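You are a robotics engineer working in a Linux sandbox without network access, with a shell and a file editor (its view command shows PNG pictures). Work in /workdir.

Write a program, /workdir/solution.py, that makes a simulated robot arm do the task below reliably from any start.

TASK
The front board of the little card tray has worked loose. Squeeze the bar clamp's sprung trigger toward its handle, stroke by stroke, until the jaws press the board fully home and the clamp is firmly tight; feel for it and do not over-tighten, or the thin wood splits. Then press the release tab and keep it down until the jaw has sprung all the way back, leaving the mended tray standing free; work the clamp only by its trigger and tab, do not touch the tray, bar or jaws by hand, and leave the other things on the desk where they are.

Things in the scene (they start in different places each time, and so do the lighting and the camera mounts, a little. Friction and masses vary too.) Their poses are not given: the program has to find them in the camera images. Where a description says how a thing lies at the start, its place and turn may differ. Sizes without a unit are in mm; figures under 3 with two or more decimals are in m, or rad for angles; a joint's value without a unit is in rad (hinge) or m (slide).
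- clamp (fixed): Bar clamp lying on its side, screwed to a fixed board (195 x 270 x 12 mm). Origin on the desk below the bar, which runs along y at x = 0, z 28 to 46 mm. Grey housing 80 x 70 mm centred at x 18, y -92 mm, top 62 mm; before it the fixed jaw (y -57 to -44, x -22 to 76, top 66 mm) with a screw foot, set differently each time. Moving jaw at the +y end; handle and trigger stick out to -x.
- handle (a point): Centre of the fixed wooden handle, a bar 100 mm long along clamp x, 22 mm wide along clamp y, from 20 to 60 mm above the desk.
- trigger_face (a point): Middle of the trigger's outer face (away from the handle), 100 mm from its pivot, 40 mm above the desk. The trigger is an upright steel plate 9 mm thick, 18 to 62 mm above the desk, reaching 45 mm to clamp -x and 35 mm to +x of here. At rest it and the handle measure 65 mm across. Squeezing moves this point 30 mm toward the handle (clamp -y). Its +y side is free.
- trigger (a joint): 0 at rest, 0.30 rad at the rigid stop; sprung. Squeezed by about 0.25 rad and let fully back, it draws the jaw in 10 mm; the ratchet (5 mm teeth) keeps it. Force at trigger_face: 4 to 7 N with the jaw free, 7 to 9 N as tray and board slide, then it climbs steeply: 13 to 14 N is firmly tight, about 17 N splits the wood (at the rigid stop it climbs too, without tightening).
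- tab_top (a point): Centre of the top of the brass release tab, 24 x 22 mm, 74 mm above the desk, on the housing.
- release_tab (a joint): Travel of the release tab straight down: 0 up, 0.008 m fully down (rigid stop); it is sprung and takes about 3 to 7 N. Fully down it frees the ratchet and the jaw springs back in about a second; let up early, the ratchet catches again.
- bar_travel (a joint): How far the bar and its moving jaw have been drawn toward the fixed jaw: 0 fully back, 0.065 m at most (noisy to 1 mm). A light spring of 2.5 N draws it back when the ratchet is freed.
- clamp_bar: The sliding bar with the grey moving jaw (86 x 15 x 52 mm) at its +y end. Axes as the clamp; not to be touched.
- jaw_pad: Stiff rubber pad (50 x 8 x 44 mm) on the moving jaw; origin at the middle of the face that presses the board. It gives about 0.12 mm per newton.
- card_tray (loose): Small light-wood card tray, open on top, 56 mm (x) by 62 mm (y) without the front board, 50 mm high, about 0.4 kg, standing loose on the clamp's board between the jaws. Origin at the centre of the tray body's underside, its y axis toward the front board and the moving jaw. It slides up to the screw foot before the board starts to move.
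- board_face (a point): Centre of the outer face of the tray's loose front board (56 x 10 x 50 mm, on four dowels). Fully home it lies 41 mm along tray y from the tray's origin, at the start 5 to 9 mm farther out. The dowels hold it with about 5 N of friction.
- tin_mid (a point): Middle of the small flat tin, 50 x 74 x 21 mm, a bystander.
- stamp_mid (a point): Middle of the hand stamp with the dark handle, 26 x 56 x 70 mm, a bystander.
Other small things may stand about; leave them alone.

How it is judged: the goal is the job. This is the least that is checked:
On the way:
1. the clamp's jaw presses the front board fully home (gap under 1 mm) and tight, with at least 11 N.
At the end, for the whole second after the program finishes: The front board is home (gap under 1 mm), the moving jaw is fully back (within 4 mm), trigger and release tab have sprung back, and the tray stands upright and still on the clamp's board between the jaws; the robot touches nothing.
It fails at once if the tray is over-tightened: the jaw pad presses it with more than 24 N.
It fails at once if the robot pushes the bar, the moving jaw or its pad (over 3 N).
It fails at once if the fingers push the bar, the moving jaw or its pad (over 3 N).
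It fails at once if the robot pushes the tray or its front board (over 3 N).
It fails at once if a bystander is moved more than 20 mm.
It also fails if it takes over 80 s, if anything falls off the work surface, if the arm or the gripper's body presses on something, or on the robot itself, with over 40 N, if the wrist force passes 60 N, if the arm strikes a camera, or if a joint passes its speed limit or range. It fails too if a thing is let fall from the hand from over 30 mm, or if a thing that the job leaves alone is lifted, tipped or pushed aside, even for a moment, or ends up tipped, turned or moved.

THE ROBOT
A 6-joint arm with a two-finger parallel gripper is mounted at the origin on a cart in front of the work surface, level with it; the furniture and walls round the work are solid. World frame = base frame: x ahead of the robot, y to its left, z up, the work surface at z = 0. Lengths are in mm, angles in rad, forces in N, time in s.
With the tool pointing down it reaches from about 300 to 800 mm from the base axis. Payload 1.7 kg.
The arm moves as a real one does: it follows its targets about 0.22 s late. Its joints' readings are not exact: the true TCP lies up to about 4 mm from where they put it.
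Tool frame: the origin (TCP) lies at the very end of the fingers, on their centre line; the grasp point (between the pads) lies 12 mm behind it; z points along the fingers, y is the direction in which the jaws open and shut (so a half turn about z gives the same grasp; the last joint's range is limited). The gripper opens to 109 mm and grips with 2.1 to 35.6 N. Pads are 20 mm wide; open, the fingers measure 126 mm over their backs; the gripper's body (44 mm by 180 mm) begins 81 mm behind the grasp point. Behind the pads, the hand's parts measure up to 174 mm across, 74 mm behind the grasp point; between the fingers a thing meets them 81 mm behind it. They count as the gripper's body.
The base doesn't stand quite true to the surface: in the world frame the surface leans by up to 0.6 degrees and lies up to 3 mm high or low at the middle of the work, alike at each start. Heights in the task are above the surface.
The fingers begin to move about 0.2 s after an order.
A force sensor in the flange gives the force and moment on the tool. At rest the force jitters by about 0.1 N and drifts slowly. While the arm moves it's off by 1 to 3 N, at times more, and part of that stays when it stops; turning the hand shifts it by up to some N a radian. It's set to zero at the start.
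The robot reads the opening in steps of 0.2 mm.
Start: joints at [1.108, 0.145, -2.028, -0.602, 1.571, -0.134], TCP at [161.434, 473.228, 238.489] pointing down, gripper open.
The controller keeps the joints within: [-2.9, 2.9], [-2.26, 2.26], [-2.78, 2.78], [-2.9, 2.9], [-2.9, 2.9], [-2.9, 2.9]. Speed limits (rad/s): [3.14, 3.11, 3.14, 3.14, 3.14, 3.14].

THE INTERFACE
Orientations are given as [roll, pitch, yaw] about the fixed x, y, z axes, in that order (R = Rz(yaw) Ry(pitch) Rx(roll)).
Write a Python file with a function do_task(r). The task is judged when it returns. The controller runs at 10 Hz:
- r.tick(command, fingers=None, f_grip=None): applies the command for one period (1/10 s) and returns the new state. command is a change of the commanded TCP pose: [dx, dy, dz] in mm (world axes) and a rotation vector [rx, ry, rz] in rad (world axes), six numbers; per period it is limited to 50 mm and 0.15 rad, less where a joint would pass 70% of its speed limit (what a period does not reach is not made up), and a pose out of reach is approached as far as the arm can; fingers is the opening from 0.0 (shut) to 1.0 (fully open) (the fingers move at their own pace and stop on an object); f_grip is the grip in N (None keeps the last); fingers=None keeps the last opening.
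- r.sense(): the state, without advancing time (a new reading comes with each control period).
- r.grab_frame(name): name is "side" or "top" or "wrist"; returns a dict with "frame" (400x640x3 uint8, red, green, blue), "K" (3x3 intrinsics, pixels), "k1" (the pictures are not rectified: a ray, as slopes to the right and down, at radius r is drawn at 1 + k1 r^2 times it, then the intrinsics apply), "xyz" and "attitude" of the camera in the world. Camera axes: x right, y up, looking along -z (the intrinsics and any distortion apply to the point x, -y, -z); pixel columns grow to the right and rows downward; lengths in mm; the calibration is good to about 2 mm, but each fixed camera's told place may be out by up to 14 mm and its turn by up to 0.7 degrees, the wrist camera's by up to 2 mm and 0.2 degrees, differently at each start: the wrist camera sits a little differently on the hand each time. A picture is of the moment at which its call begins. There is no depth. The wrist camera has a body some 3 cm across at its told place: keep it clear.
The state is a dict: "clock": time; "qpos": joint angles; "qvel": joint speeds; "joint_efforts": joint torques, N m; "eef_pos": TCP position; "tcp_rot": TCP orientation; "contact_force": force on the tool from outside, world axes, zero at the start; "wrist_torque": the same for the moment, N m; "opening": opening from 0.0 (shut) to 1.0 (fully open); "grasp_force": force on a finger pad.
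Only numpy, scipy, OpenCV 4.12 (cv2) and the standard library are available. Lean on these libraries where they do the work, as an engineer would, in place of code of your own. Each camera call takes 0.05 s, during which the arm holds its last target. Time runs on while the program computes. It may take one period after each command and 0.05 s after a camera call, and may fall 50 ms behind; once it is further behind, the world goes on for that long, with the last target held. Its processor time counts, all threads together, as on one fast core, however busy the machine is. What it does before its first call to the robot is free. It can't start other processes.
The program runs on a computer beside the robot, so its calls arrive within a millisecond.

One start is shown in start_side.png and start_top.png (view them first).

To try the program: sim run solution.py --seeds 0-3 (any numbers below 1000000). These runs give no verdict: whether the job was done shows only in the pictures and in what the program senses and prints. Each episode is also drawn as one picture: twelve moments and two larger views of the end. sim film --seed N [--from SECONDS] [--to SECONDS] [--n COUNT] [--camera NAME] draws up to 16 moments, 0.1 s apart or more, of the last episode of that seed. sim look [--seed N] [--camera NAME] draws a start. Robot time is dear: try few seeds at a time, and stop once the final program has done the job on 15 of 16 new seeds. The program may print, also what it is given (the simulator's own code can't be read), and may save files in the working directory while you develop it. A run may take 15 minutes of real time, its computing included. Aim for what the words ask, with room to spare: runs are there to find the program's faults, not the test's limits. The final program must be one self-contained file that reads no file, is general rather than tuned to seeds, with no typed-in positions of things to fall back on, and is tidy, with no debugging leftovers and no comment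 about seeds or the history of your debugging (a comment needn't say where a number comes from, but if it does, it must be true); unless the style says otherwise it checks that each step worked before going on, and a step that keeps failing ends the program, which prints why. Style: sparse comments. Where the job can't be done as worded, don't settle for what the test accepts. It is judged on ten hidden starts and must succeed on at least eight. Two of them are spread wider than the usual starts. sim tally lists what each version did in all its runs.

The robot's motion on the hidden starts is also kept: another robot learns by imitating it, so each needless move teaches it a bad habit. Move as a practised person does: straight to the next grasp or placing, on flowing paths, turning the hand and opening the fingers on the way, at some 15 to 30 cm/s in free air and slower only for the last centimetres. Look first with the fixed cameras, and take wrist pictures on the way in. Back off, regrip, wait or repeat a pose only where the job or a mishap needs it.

View /workdir/start_side.png

View /workdir/start_top.png

```bash
cd /workdir; ls -la; sim --help; sim run --help; sim look --help; sim film --help; nproc; python3 -c "import matplotlib"
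```

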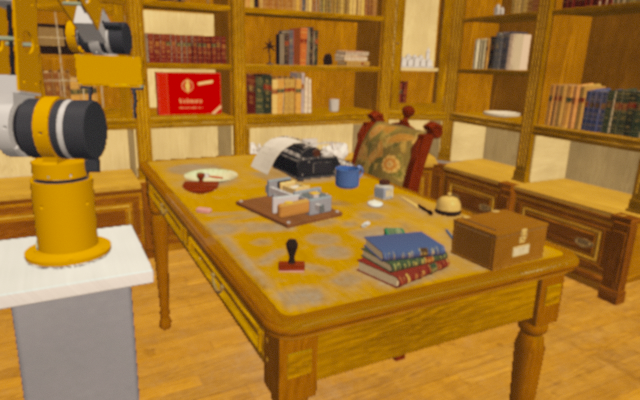

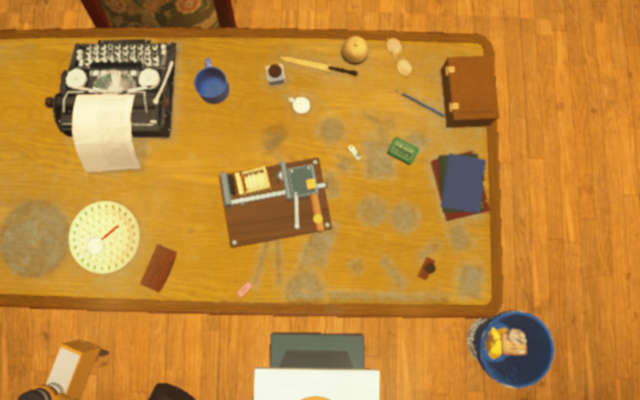

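```text
total 720
drwxr-xr-x  3 agent agent   4096 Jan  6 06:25 .
drwxr-xr-x 23 root  root    4096 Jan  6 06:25 ..
drwxr-xr-x  2 agent agent   4096 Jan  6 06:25 pics
-rw-r--r--  1 agent agent 393396 Jan  1  1970 start_side.png
-rw-r--r--  1 agent agent 325264 Jan  1  1970 start_top.png
usage: sim [-h] {run,look,film,tally} ...

positional arguments:
  {run,look,film,tally}

options:
  -h, --help            show this help message and exit
usage: sim run [-h] [--seeds SEEDS] [--film] program

positional arguments:
  program

options:
  -h, --help     show this help message and exit
  --seeds SEEDS
  --film
usage: sim look [-h] [--seed SEED] [--camera CAMERA]

options:
  -h, --help       show this help message and exit
  --seed SEED
  --camera CAMERA
usage: sim film [-h] [--seed SEED] [--from START] [--to STOP] [--n N]
                [--camera CAMERA]

options:
  -h, --help       show this help message and exit
  --seed SEED
  --from START
  --to STOP
  --n N
  --camera CAMERA
4
Traceback (most recent call last):
  File "<string>", line 1, in <module>
    import matplotlib
ModuleNotFoundError: No module named 'matplotlib'
```

```bash
cd /workdir; for s in 0 1 2 3 4 5; do sim look --seed $s --camera top; done; sim look --seed 0 --camera wrist; sim look --seed 0; ls pics; python3 -c "
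import cv2
a=cv2.imread('start_top.png');print(a.shape)
cv2.imwrite('z.png',cv2.resize(a[140:260,200:360],None,fx=7,fy=7,interpolation=cv2.INTER_CUBIC))
a=cv2.imread('start_side.png');print(a.shape)
cv2.imwrite('z2.png',cv2.resize(a[150:250,210:370],None,fx=7,fy=7,interpolation=cv2.INTER_CUBIC))"
```

View /workdir/z.png

View /workdir/z2.png

```text
picture: /workdir/pics/look_1.png
picture: /workdir/pics/look_2.png
picture: /workdir/pics/look_3.png
picture: /workdir/pics/look_4.png
picture: /workdir/pics/look_5.png
picture: /workdir/pics/look_6.png
picture: /workdir/pics/look_7.png
picture: /workdir/pics/look_8.png
look_1.png
look_2.png
look_3.png
look_4.png
look_5.png
look_6.png
look_7.png
look_8.png
(400, 640, 3)
(400, 640, 3)
```

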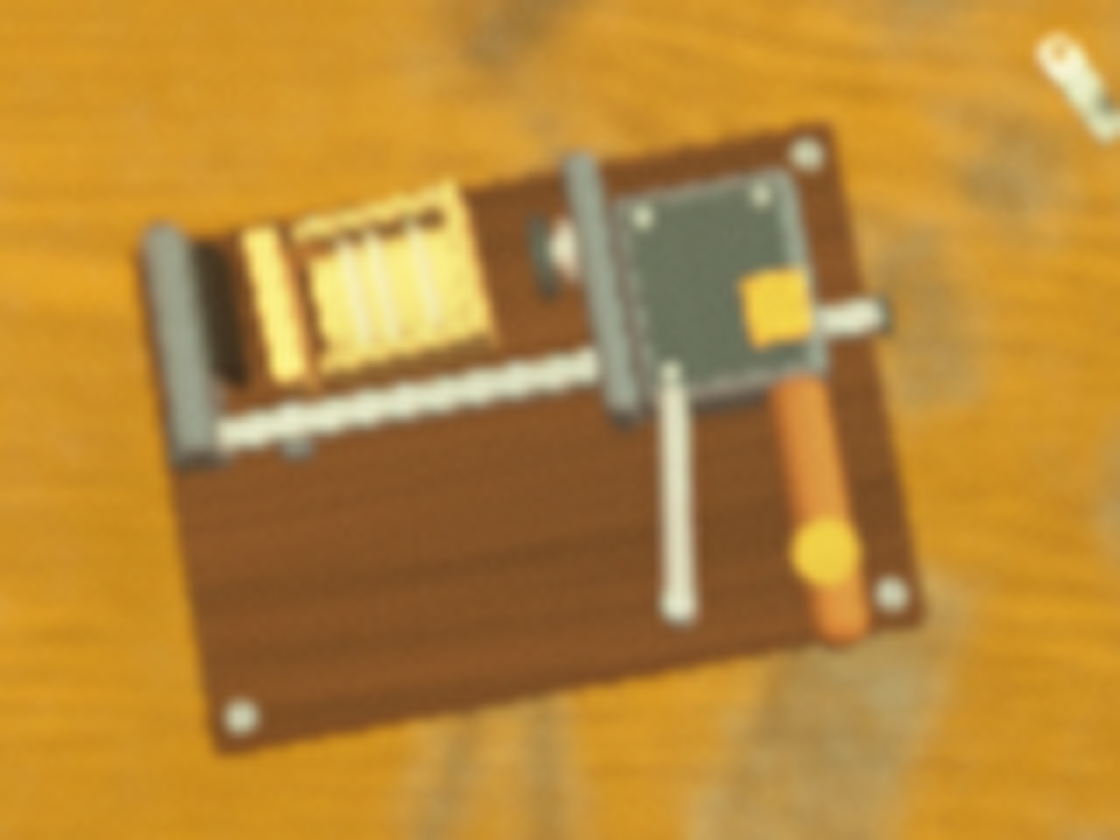

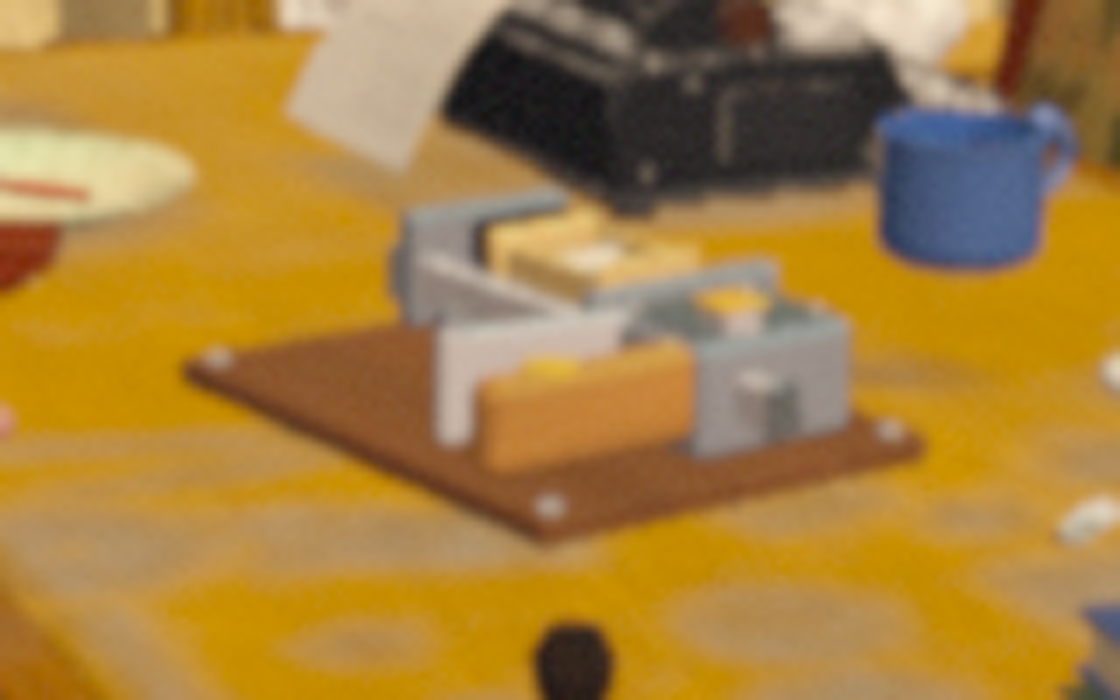

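```bash
cd /workdir; python3 -c "
import cv2,numpy as np
a=[cv2.imread(f'pics/look_{i}.png') for i in range(1,9)];print([x.shape for x in a])
cv2.imwrite('z.png',np.vstack([np.hstack(a[i:i+2]) for i in (0,2,4)]))"
```

View /workdir/z.png

View /workdir/pics/look_7.png

```text
[(400, 640, 3), (400, 640, 3), (400, 640, 3), (400, 640, 3), (400, 640, 3), (400, 640, 3), (400, 640, 3), (400, 640, 3)]
```

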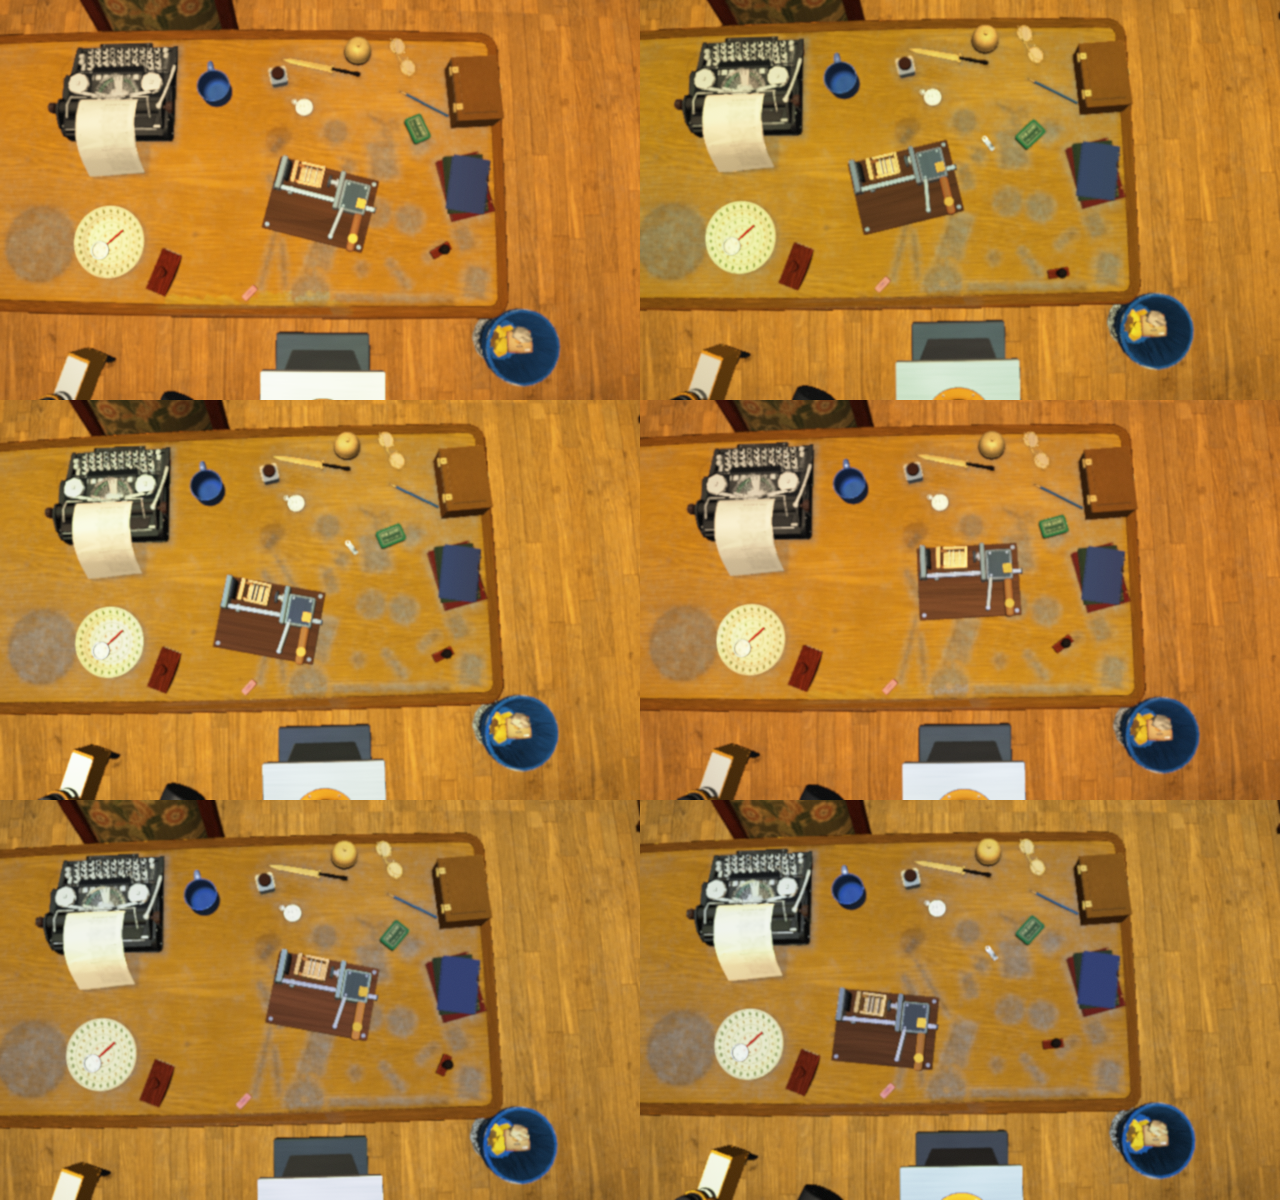

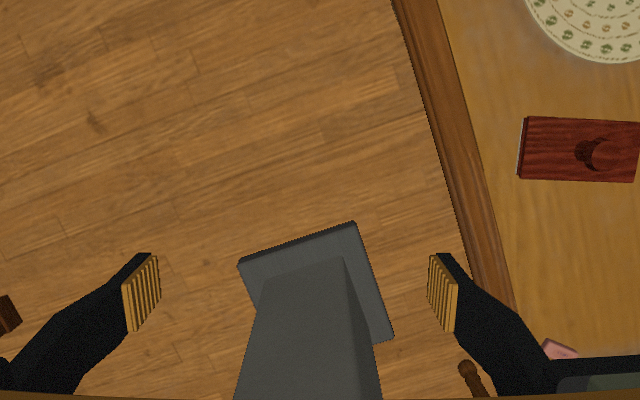

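```bash
cd /workdir; mkdir -p d; cat > p0.py <<'E'
import pickle, os, numpy as np
def do_task(r):
    s=r.sense(); print(s)
    f={n:r.grab_frame(n) for n in ('top','side','wrist')}
    for n in f: print(n,{k:v for k,v in f[n].items() if k!='frame'})
    i=len([x for x in os.listdir('/workdir/d') if x.startswith('s')])
    pickle.dump((s,f),open(f'/workdir/d/s{i}.pkl','wb'))
E
sim run p0.py --seeds 0; ls d
```

```text
seed 0: ran (1.45 s)
  peaks (forces smoothed over 0.04 s; joint_speed as a share of its limit): {'wrist_N': 0.02, 'joint_speed': 0.0}
  printed:
    {'clock': 0.0, 'qpos': array([ 1.10797983,  0.14559302, -2.02908354, -0.60192191,  1.57079605,
           -0.13404196]), 'qvel': array([ 3.20199178e-04, -8.70764270e-05, -1.32767899e-03,  4.69384167e-04,
           -2.77984964e-04, -1.24284821e-04]), 'joint_efforts': array([ 1.53738915e-01, -1.72960706e+01,  1.29390874e+01, -3.17647864e+00,
            3.80382388e-03,  3.51862000e-03]), 'eef_pos': array([161.24306091, 472.82003818, 237.67738736]), 'tcp_rot': array([-3.14133122e+00,  1.94079230e-03,  1.24202204e+00]), 'contact_force': array([0., 0., 0.]), 'wrist_torque': array([-4.84563439e-05, -6.81796240e-04,  4.12425636e-04]), 'grasp_force': 0.0, 'opening': 1.0003401360544217}
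    top {'K': array([[525.02953227,   0.        , 323.37215479],
           [  0.        , 525.02953227, 198.73401665],
           [  0.        ,   0.        ,   1.        ]]), 'k1': -0.10043490549113324, 'xyz': array([ 409.15185032,    2.28069655, 1376.35700688]), 'attitude': array([ 1.39872394e-01, -6.33813921e-04, -1.57385116e+00])}
    side {'K': array([[497.94457599,   0.        , 312.47153429],
           [  0.        , 497.94457599, 195.19196891],
           [  0.        ,   0.        ,   1.        ]]), 'k1': 0.03442438919862761, 'xyz': array([  -12.68831711, -1150.43469301,   409.17982976]), 'attitude': array([ 1.30844177,  0.02185263, -0.48470258])}
    wrist {'K': array([[434.63994991,   0.        , 316.44914078],
           [  0.        , 434.63994991, 202.64946187],
           [  0.        ,   0.        ,   1.        ]]), 'k1': -0.09204787127441086, 'xyz': array([193.98552534, 538.4333217 , 400.59580519]), 'attitude': array([-0.26261458,  0.00215198, -0.32901425])}
1 run
s0.pkl
```

```bash
cd /workdir; cat > common.py <<'E'
import numpy as np, cv2
from scipy.spatial.transform import Rotation as Rot
def project(cam, pts):
    p = (np.asarray(pts, float) - cam["xyz"]) @ Rot.from_euler("xyz", cam["attitude"]).as_matrix()
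    s = np.stack([p[..., 0], -p[..., 1]], -1) / -p[..., 2:]
    s = s * (1 + cam["k1"] * (s ** 2).sum(-1, keepdims=True))
    return s * np.diag(cam["K"])[:2] + cam["K"][:2, 2]
def to_world(pose, pts):
    return np.asarray(pts,float) @ Rot.from_euler('z',pose[3]).as_matrix().T + pose[:3]
def plan(cam, pose, z, xr, yr, step):
    X,Y=np.meshgrid(np.arange(*xr,step),np.arange(*yr,step))
    uv=project(cam,to_world(pose,np.stack([X,Y,np.full(X.shape,z)],-1))).astype(np.float32)
    return cv2.remap(cam['frame'],uv,None,cv2.INTER_LINEAR)
E
python3 -c "
from common import *
import pickle
s,f=pickle.load(open('d/s0.pkl','rb'))
a=plan(f['top'],np.zeros(4),12,(300,750),(-250,250),.5)
b=plan(f['top'],np.zeros(4),62,(300,750),(-250,250),.5)
cv2.imwrite('z.png',np.hstack([a,b])[...,::-1])
"
```

View /workdir/z.png

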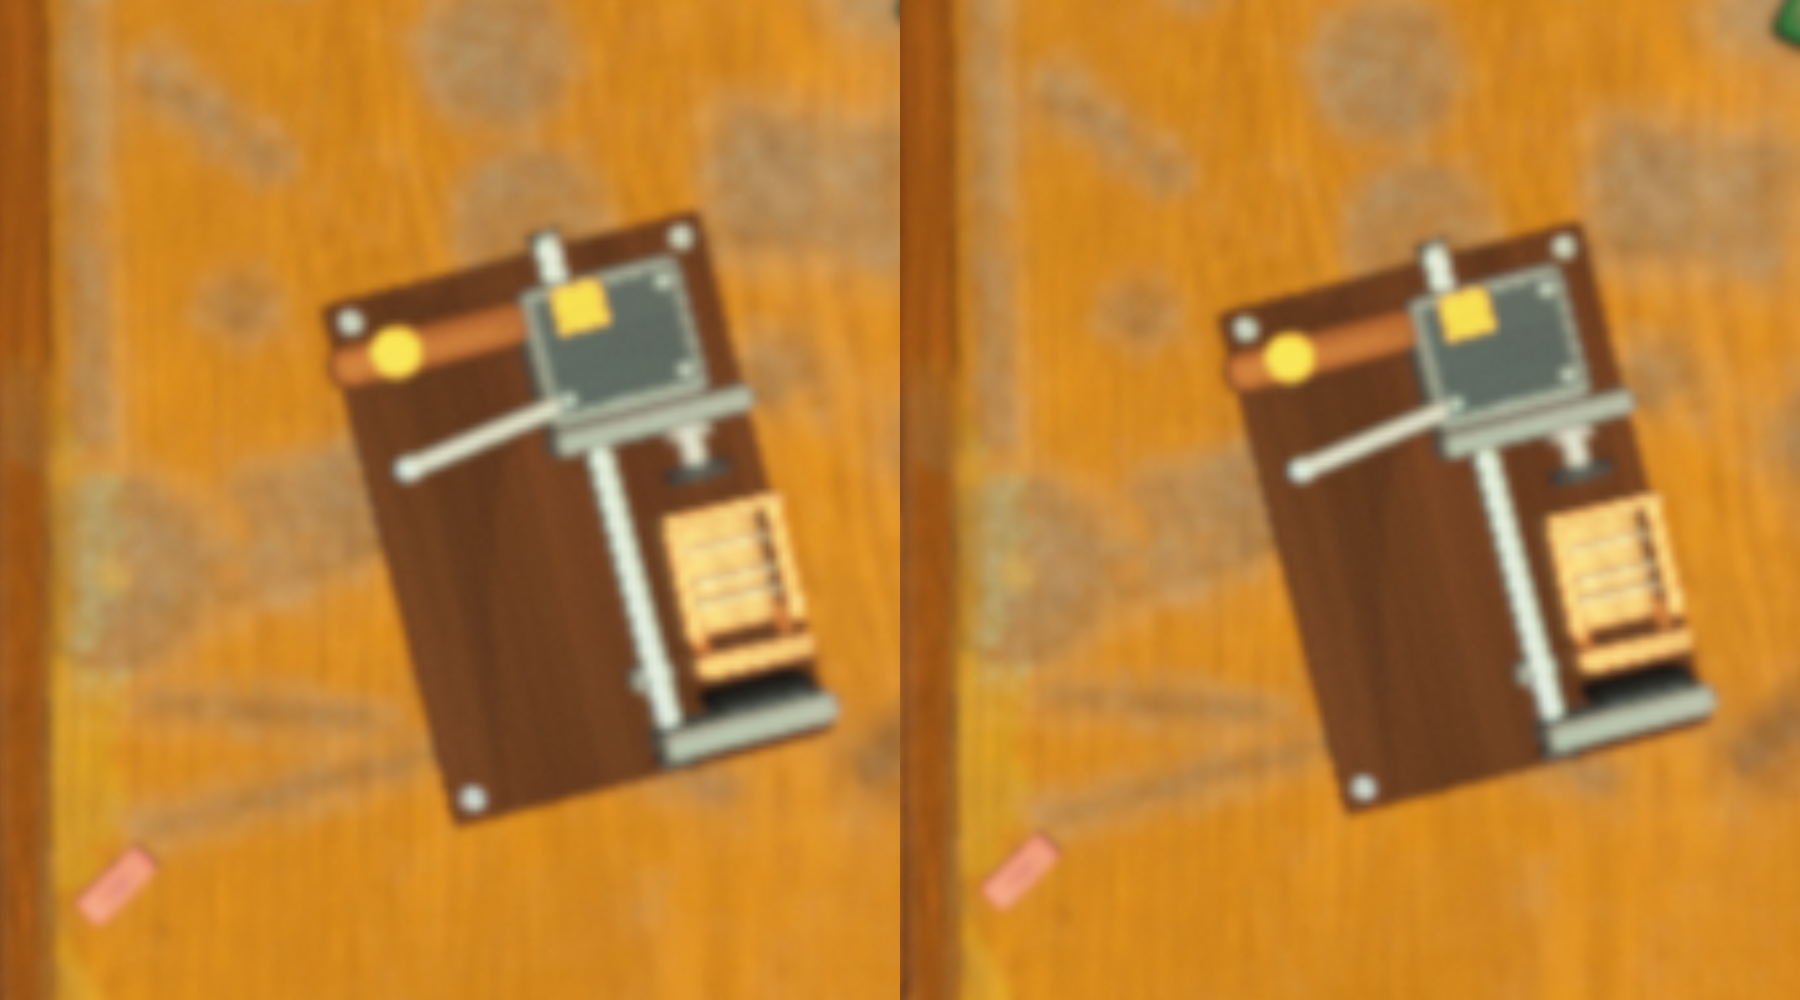

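```bash
cd /workdir; cat > p1.py <<'E'
import pickle, os, numpy as np
from scipy.spatial.transform import Rotation as Rot
def do_task(r):
    s=r.sense(); P=[s['eef_pos'].copy(),Rot.from_euler('xyz',s['tcp_rot'])]
    out=[]
    def go(p,yaw,n,fing=None):
        R1=Rot.from_euler('xyz',[np.pi,0,yaw]); d=np.r_[np.array(p)-P[0],(R1*P[1].inv()).as_rotvec()]
        t=np.linspace(0,1,n+1); w=np.diff(t**2*(3-2*t))
        for k in w:
            s=r.tick(d*k,fing); out.append((s,r.grab_frame('wrist'),0))
        P[:]=np.array(p,float),R1
        for i in range(5): s=r.tick(np.zeros(6))
        out.append((s,r.grab_frame('wrist'),1)); print(p,s['eef_pos'],s['tcp_rot'],s['contact_force'])
    go([545,-40,200],-.25,28)
    go([600,20,160],-.25,8)
    go([540,-50,110],-.25,8)
    go([590,-90,120],-.25,8,0.)
    pickle.dump(out,open('/workdir/d/w0.pkl','wb'))
E
sim run p1.py --seeds 0; python3 -c "
from common import *
import pickle
o=pickle.load(open('d/w0.pkl','rb'))
a=[f['frame'] for s,f,k in o if k]
cv2.imwrite('z.png',cv2.resize(np.vstack([np.hstack(a[:2]),np.hstack(a[2:])])[...,::-1],None,fx=1.5,fy=1.5,interpolation=cv2.INTER_CUBIC))
for s,f,k in o:
  R=Rot.from_euler('xyz',s['tcp_rot']); print(k,round(s['clock'],2),s['eef_pos'].round(1),R.inv().apply(f['xyz']-s['eef_pos']).round(2),s['contact_force'].round(1),round(s['opening']*109,1))
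"
```

View /workdir/z.png

```text
seed 0: ran (11.3 s)
  peaks (forces smoothed over 0.04 s; joint_speed as a share of its limit): {'wrist_N': 0.64, 'joint_speed': 0.18}
  printed:
    [545, -40, 200] [545.13768022 -39.40486551 200.93254572] [ 3.14138771e+00 -2.14425119e-03 -2.49658366e-01] [ 3.83921581 -5.78992984 -0.14466022]
    [600, 20, 160] [600.17436196  20.19402004 161.17047351] [ 3.14138100e+00 -2.45031465e-03 -2.50309585e-01] [ 4.47178359 -6.32402164 -0.2562474 ]
    [540, -50, 110] [540.40999505 -49.47537192 111.08272696] [ 3.14105751e+00 -2.48269957e-03 -2.49754592e-01] [ 5.15749134 -5.9813077   0.17218719]
    [590, -90, 120] [590.10541374 -89.47978868 120.85083006] [ 3.14128328e+00 -1.95086294e-03 -2.49885834e-01] [ 4.22903922 -6.80311474  0.42034883]
seed 0 drawn, picture: /workdir/pics/film_2_0.png
1 run
0 0.1 [161.2 472.8 237.7] [  72.36    9.77 -163.08] [-0.  -0.2  0.1] 109.0
0 0.25 [161.5 472.7 237.7] [  72.36    9.77 -163.07] [-0.3 -0.  -0.1] 109.0
0 0.4 [164.4 468.1 236.7] [  72.36    9.76 -163.09] [-0.6  0.4  0.3] 109.0
0 0.55 [170.2 461.  237. ] [  72.36    9.76 -163.08] [-0.7  0.6 -0.8] 109.0
0 0.7 [178.2 450.8 236.7] [  72.36    9.76 -163.1 ] [-1.   0.5 -0.4] 109.0
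0 0.85 [188.2 437.6 235.9] [  72.36    9.77 -163.09] [ 0.6 -0.3  0. ] 109.0
0 1.0 [200.2 421.8 234.8] [  72.37    9.77 -163.08] [ 0.   0.6 -0.9] 109.0
0 1.15 [214.  403.6 233.5] [  72.36    9.78 -163.1 ] [ 1.   0.1 -0.4] 109.0
0 1.3 [229.2 383.3 232.1] [  72.36    9.77 -163.1 ] [-0.2  0.1 -0.3] 109.0
0 1.45 [245.9 361.2 230.5] [  72.36    9.77 -163.07] [ 1.  -0.9 -0.6] 109.0
0 1.6 [263.7 337.6 228.8] [  72.36    9.77 -163.08] [ 1.7  1.  -0.7] 109.0
0 1.75 [282.4 312.6 227. ] [  72.36    9.77 -163.07] [ 1.7  0.4 -1.3] 109.0
0 1.9 [301.9 286.7 225.1] [  72.36    9.77 -163.08] [ 2.7 -1.4 -0.2] 109.0
0 2.05 [321.9 260.  223.2] [  72.36    9.76 -163.08] [ 3.9 -1.4 -0.3] 109.0
0 2.2 [342.4 233.  223.1] [  72.36    9.77 -163.1 ] [ 1.3 -1.1 -0.3] 109.0
0 2.35 [361.7 205.2 220.6] [  72.37    9.77 -163.09] [ 3.6 -2.4 -0.7] 109.0
0 2.5 [380.3 177.6 216.8] [  72.37    9.77 -163.07] [ 3.2 -2.3 -0.7] 109.0
0 2.65 [400.4 151.  215.1] [  72.36    9.77 -163.09] [ 3.9 -2.8 -0.7] 109.0
0 2.8 [419.9 124.9 213.2] [  72.36    9.78 -163.08] [ 4.7 -3.6 -1.4] 109.0
0 2.95 [438.7  99.8 211.5] [  72.35    9.77 -163.1 ] [ 4.3 -3.4  0.5] 109.0
0 3.1 [456.5  75.9 209.8] [  72.36    9.77 -163.09] [ 4.9 -3.2  0.1] 109.0
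0 3.25 [473.4  53.4 208.3] [  72.36    9.77 -163.08] [ 4.3 -4.7  0.2] 109.0
0 3.4 [490.9  32.7 207.5] [  72.36    9.76 -163.1 ] [ 3.3 -4.9  0.2] 109.0
0 3.55 [506.1  14.1 206.1] [  72.36    9.77 -163.07] [ 4.4 -5.5 -0.9] 109.0
0 3.7 [517.8  -2.  204. ] [  72.36    9.78 -163.09] [ 4.5 -5.6 -0.2] 109.0
0 3.85 [527.7 -15.7 202.8] [  72.36    9.78 -163.08] [ 4.3 -6.1  0.3] 109.0
0 4.0 [535.5 -26.3 201.9] [  72.36    9.75 -163.07] [ 3.6 -4.9 -0.3] 109.0
0 4.15 [540.9 -33.7 201.3] [  72.36    9.77 -163.09] [ 4.3 -5.3 -0.2] 109.0
1 4.7 [545.1 -39.4 200.9] [  72.37    9.78 -163.09] [ 3.8 -5.8 -0.1] 109.0
0 4.85 [545.2 -39.5 200.9] [  72.37    9.77 -163.05] [ 4.  -6.5 -0.4] 109.0
0 5.0 [546.2 -39.6 199.6] [  72.36    9.77 -163.07] [ 3.7 -6.5 -0.3] 109.0
0 5.15 [549.5 -34.9 195.4] [  72.36    9.78 -163.07] [ 2.6 -7.1 -0.5] 109.0
0 5.3 [557.6 -26.1 190.7] [  72.36    9.77 -163.08] [ 5.1 -6.2 -1. ] 109.0
0 5.45 [567.1 -15.6 184.1] [  72.37    9.76 -163.11] [ 3.9 -6.4  0.3] 109.0
0 5.6 [577.1  -4.7 177.1] [  72.36    9.76 -163.1 ] [ 3.8 -6.1  0.2] 109.0
0 5.75 [586.4   5.4 170.4] [  72.36    9.77 -163.07] [ 4.5 -6.4  0.2] 109.0
0 5.9 [593.8  13.5 165.1] [  72.36    9.77 -163.12] [ 3.9 -7.6  0.4] 109.0
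1 6.45 [600.2  20.2 161.2] [  72.36    9.76 -163.07] [ 4.5 -6.3 -0.3] 109.0
0 6.6 [600.3  20.3 161. ] [  72.35    9.76 -163.07] [ 4.4 -6.7 -0.1] 109.0
0 6.75 [601.2  20.1 161.8] [  72.36    9.77 -163.09] [ 4.7 -5.4  0.4] 109.0
0 6.9 [594.8  14.9 155.2] [  72.36    9.77 -163.07] [ 4.4 -6.3  2.1] 109.0
0 7.05 [585.9   4.5 146.4] [  72.35    9.75 -163.08] [ 4.6 -6.3  0.5] 109.0
0 7.2 [576.   -7.8 138.9] [  72.37    9.77 -163.11] [ 4.9 -5.  -0.3] 109.0
0 7.35 [565.3 -20.4 130.6] [  72.36    9.76 -163.09] [ 5.4 -5.9  0.4] 109.0
0 7.5 [555.5 -32.4 123.8] [  72.36    9.76 -163.09] [ 5.  -5.5  0.4] 109.0
0 7.65 [547.9 -41.9 118.7] [  72.35    9.76 -163.06] [ 4.6 -6.6  0.1] 109.0
1 8.2 [540.4 -49.5 111.1] [  72.35    9.75 -163.09] [ 5.2 -6.   0.2] 109.0
0 8.35 [540.3 -49.6 110.9] [  72.37    9.77 -163.11] [ 4.6 -6.3  0.9] 109.0
0 8.5 [540.1 -50.3 110.2] [  72.36    9.77 -163.07] [ 4.9 -5.5 -0.2] 105.6
0 8.65 [545.1 -53.7 111.8] [  72.36    9.77 -163.1 ] [ 4.  -6.7 -0.3] 84.2
0 8.8 [552.1 -59.2 113.2] [  72.36    9.77 -163.09] [ 4.6 -5.7 -0.6] 60.8
0 8.95 [560.5 -65.8 114.9] [  72.36    9.76 -163.08] [ 2.7 -6.9 -0.4] 37.1
0 9.1 [569.5 -72.9 116.6] [  72.36    9.76 -163.08] [ 4.  -5.9 -0.8] 13.5
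0 9.25 [577.8 -79.7 118.3] [  72.36    9.76 -163.07] [ 4.3 -6.1  0.1] 0.7
0 9.4 [584.5 -85.  119.6] [  72.37    9.78 -163.11] [ 3.7 -6.5 -0.3] 0.5
1 9.95 [590.1 -89.5 120.9] [  72.36    9.78 -163.08] [ 4.2 -6.8  0.4] 0.5
```

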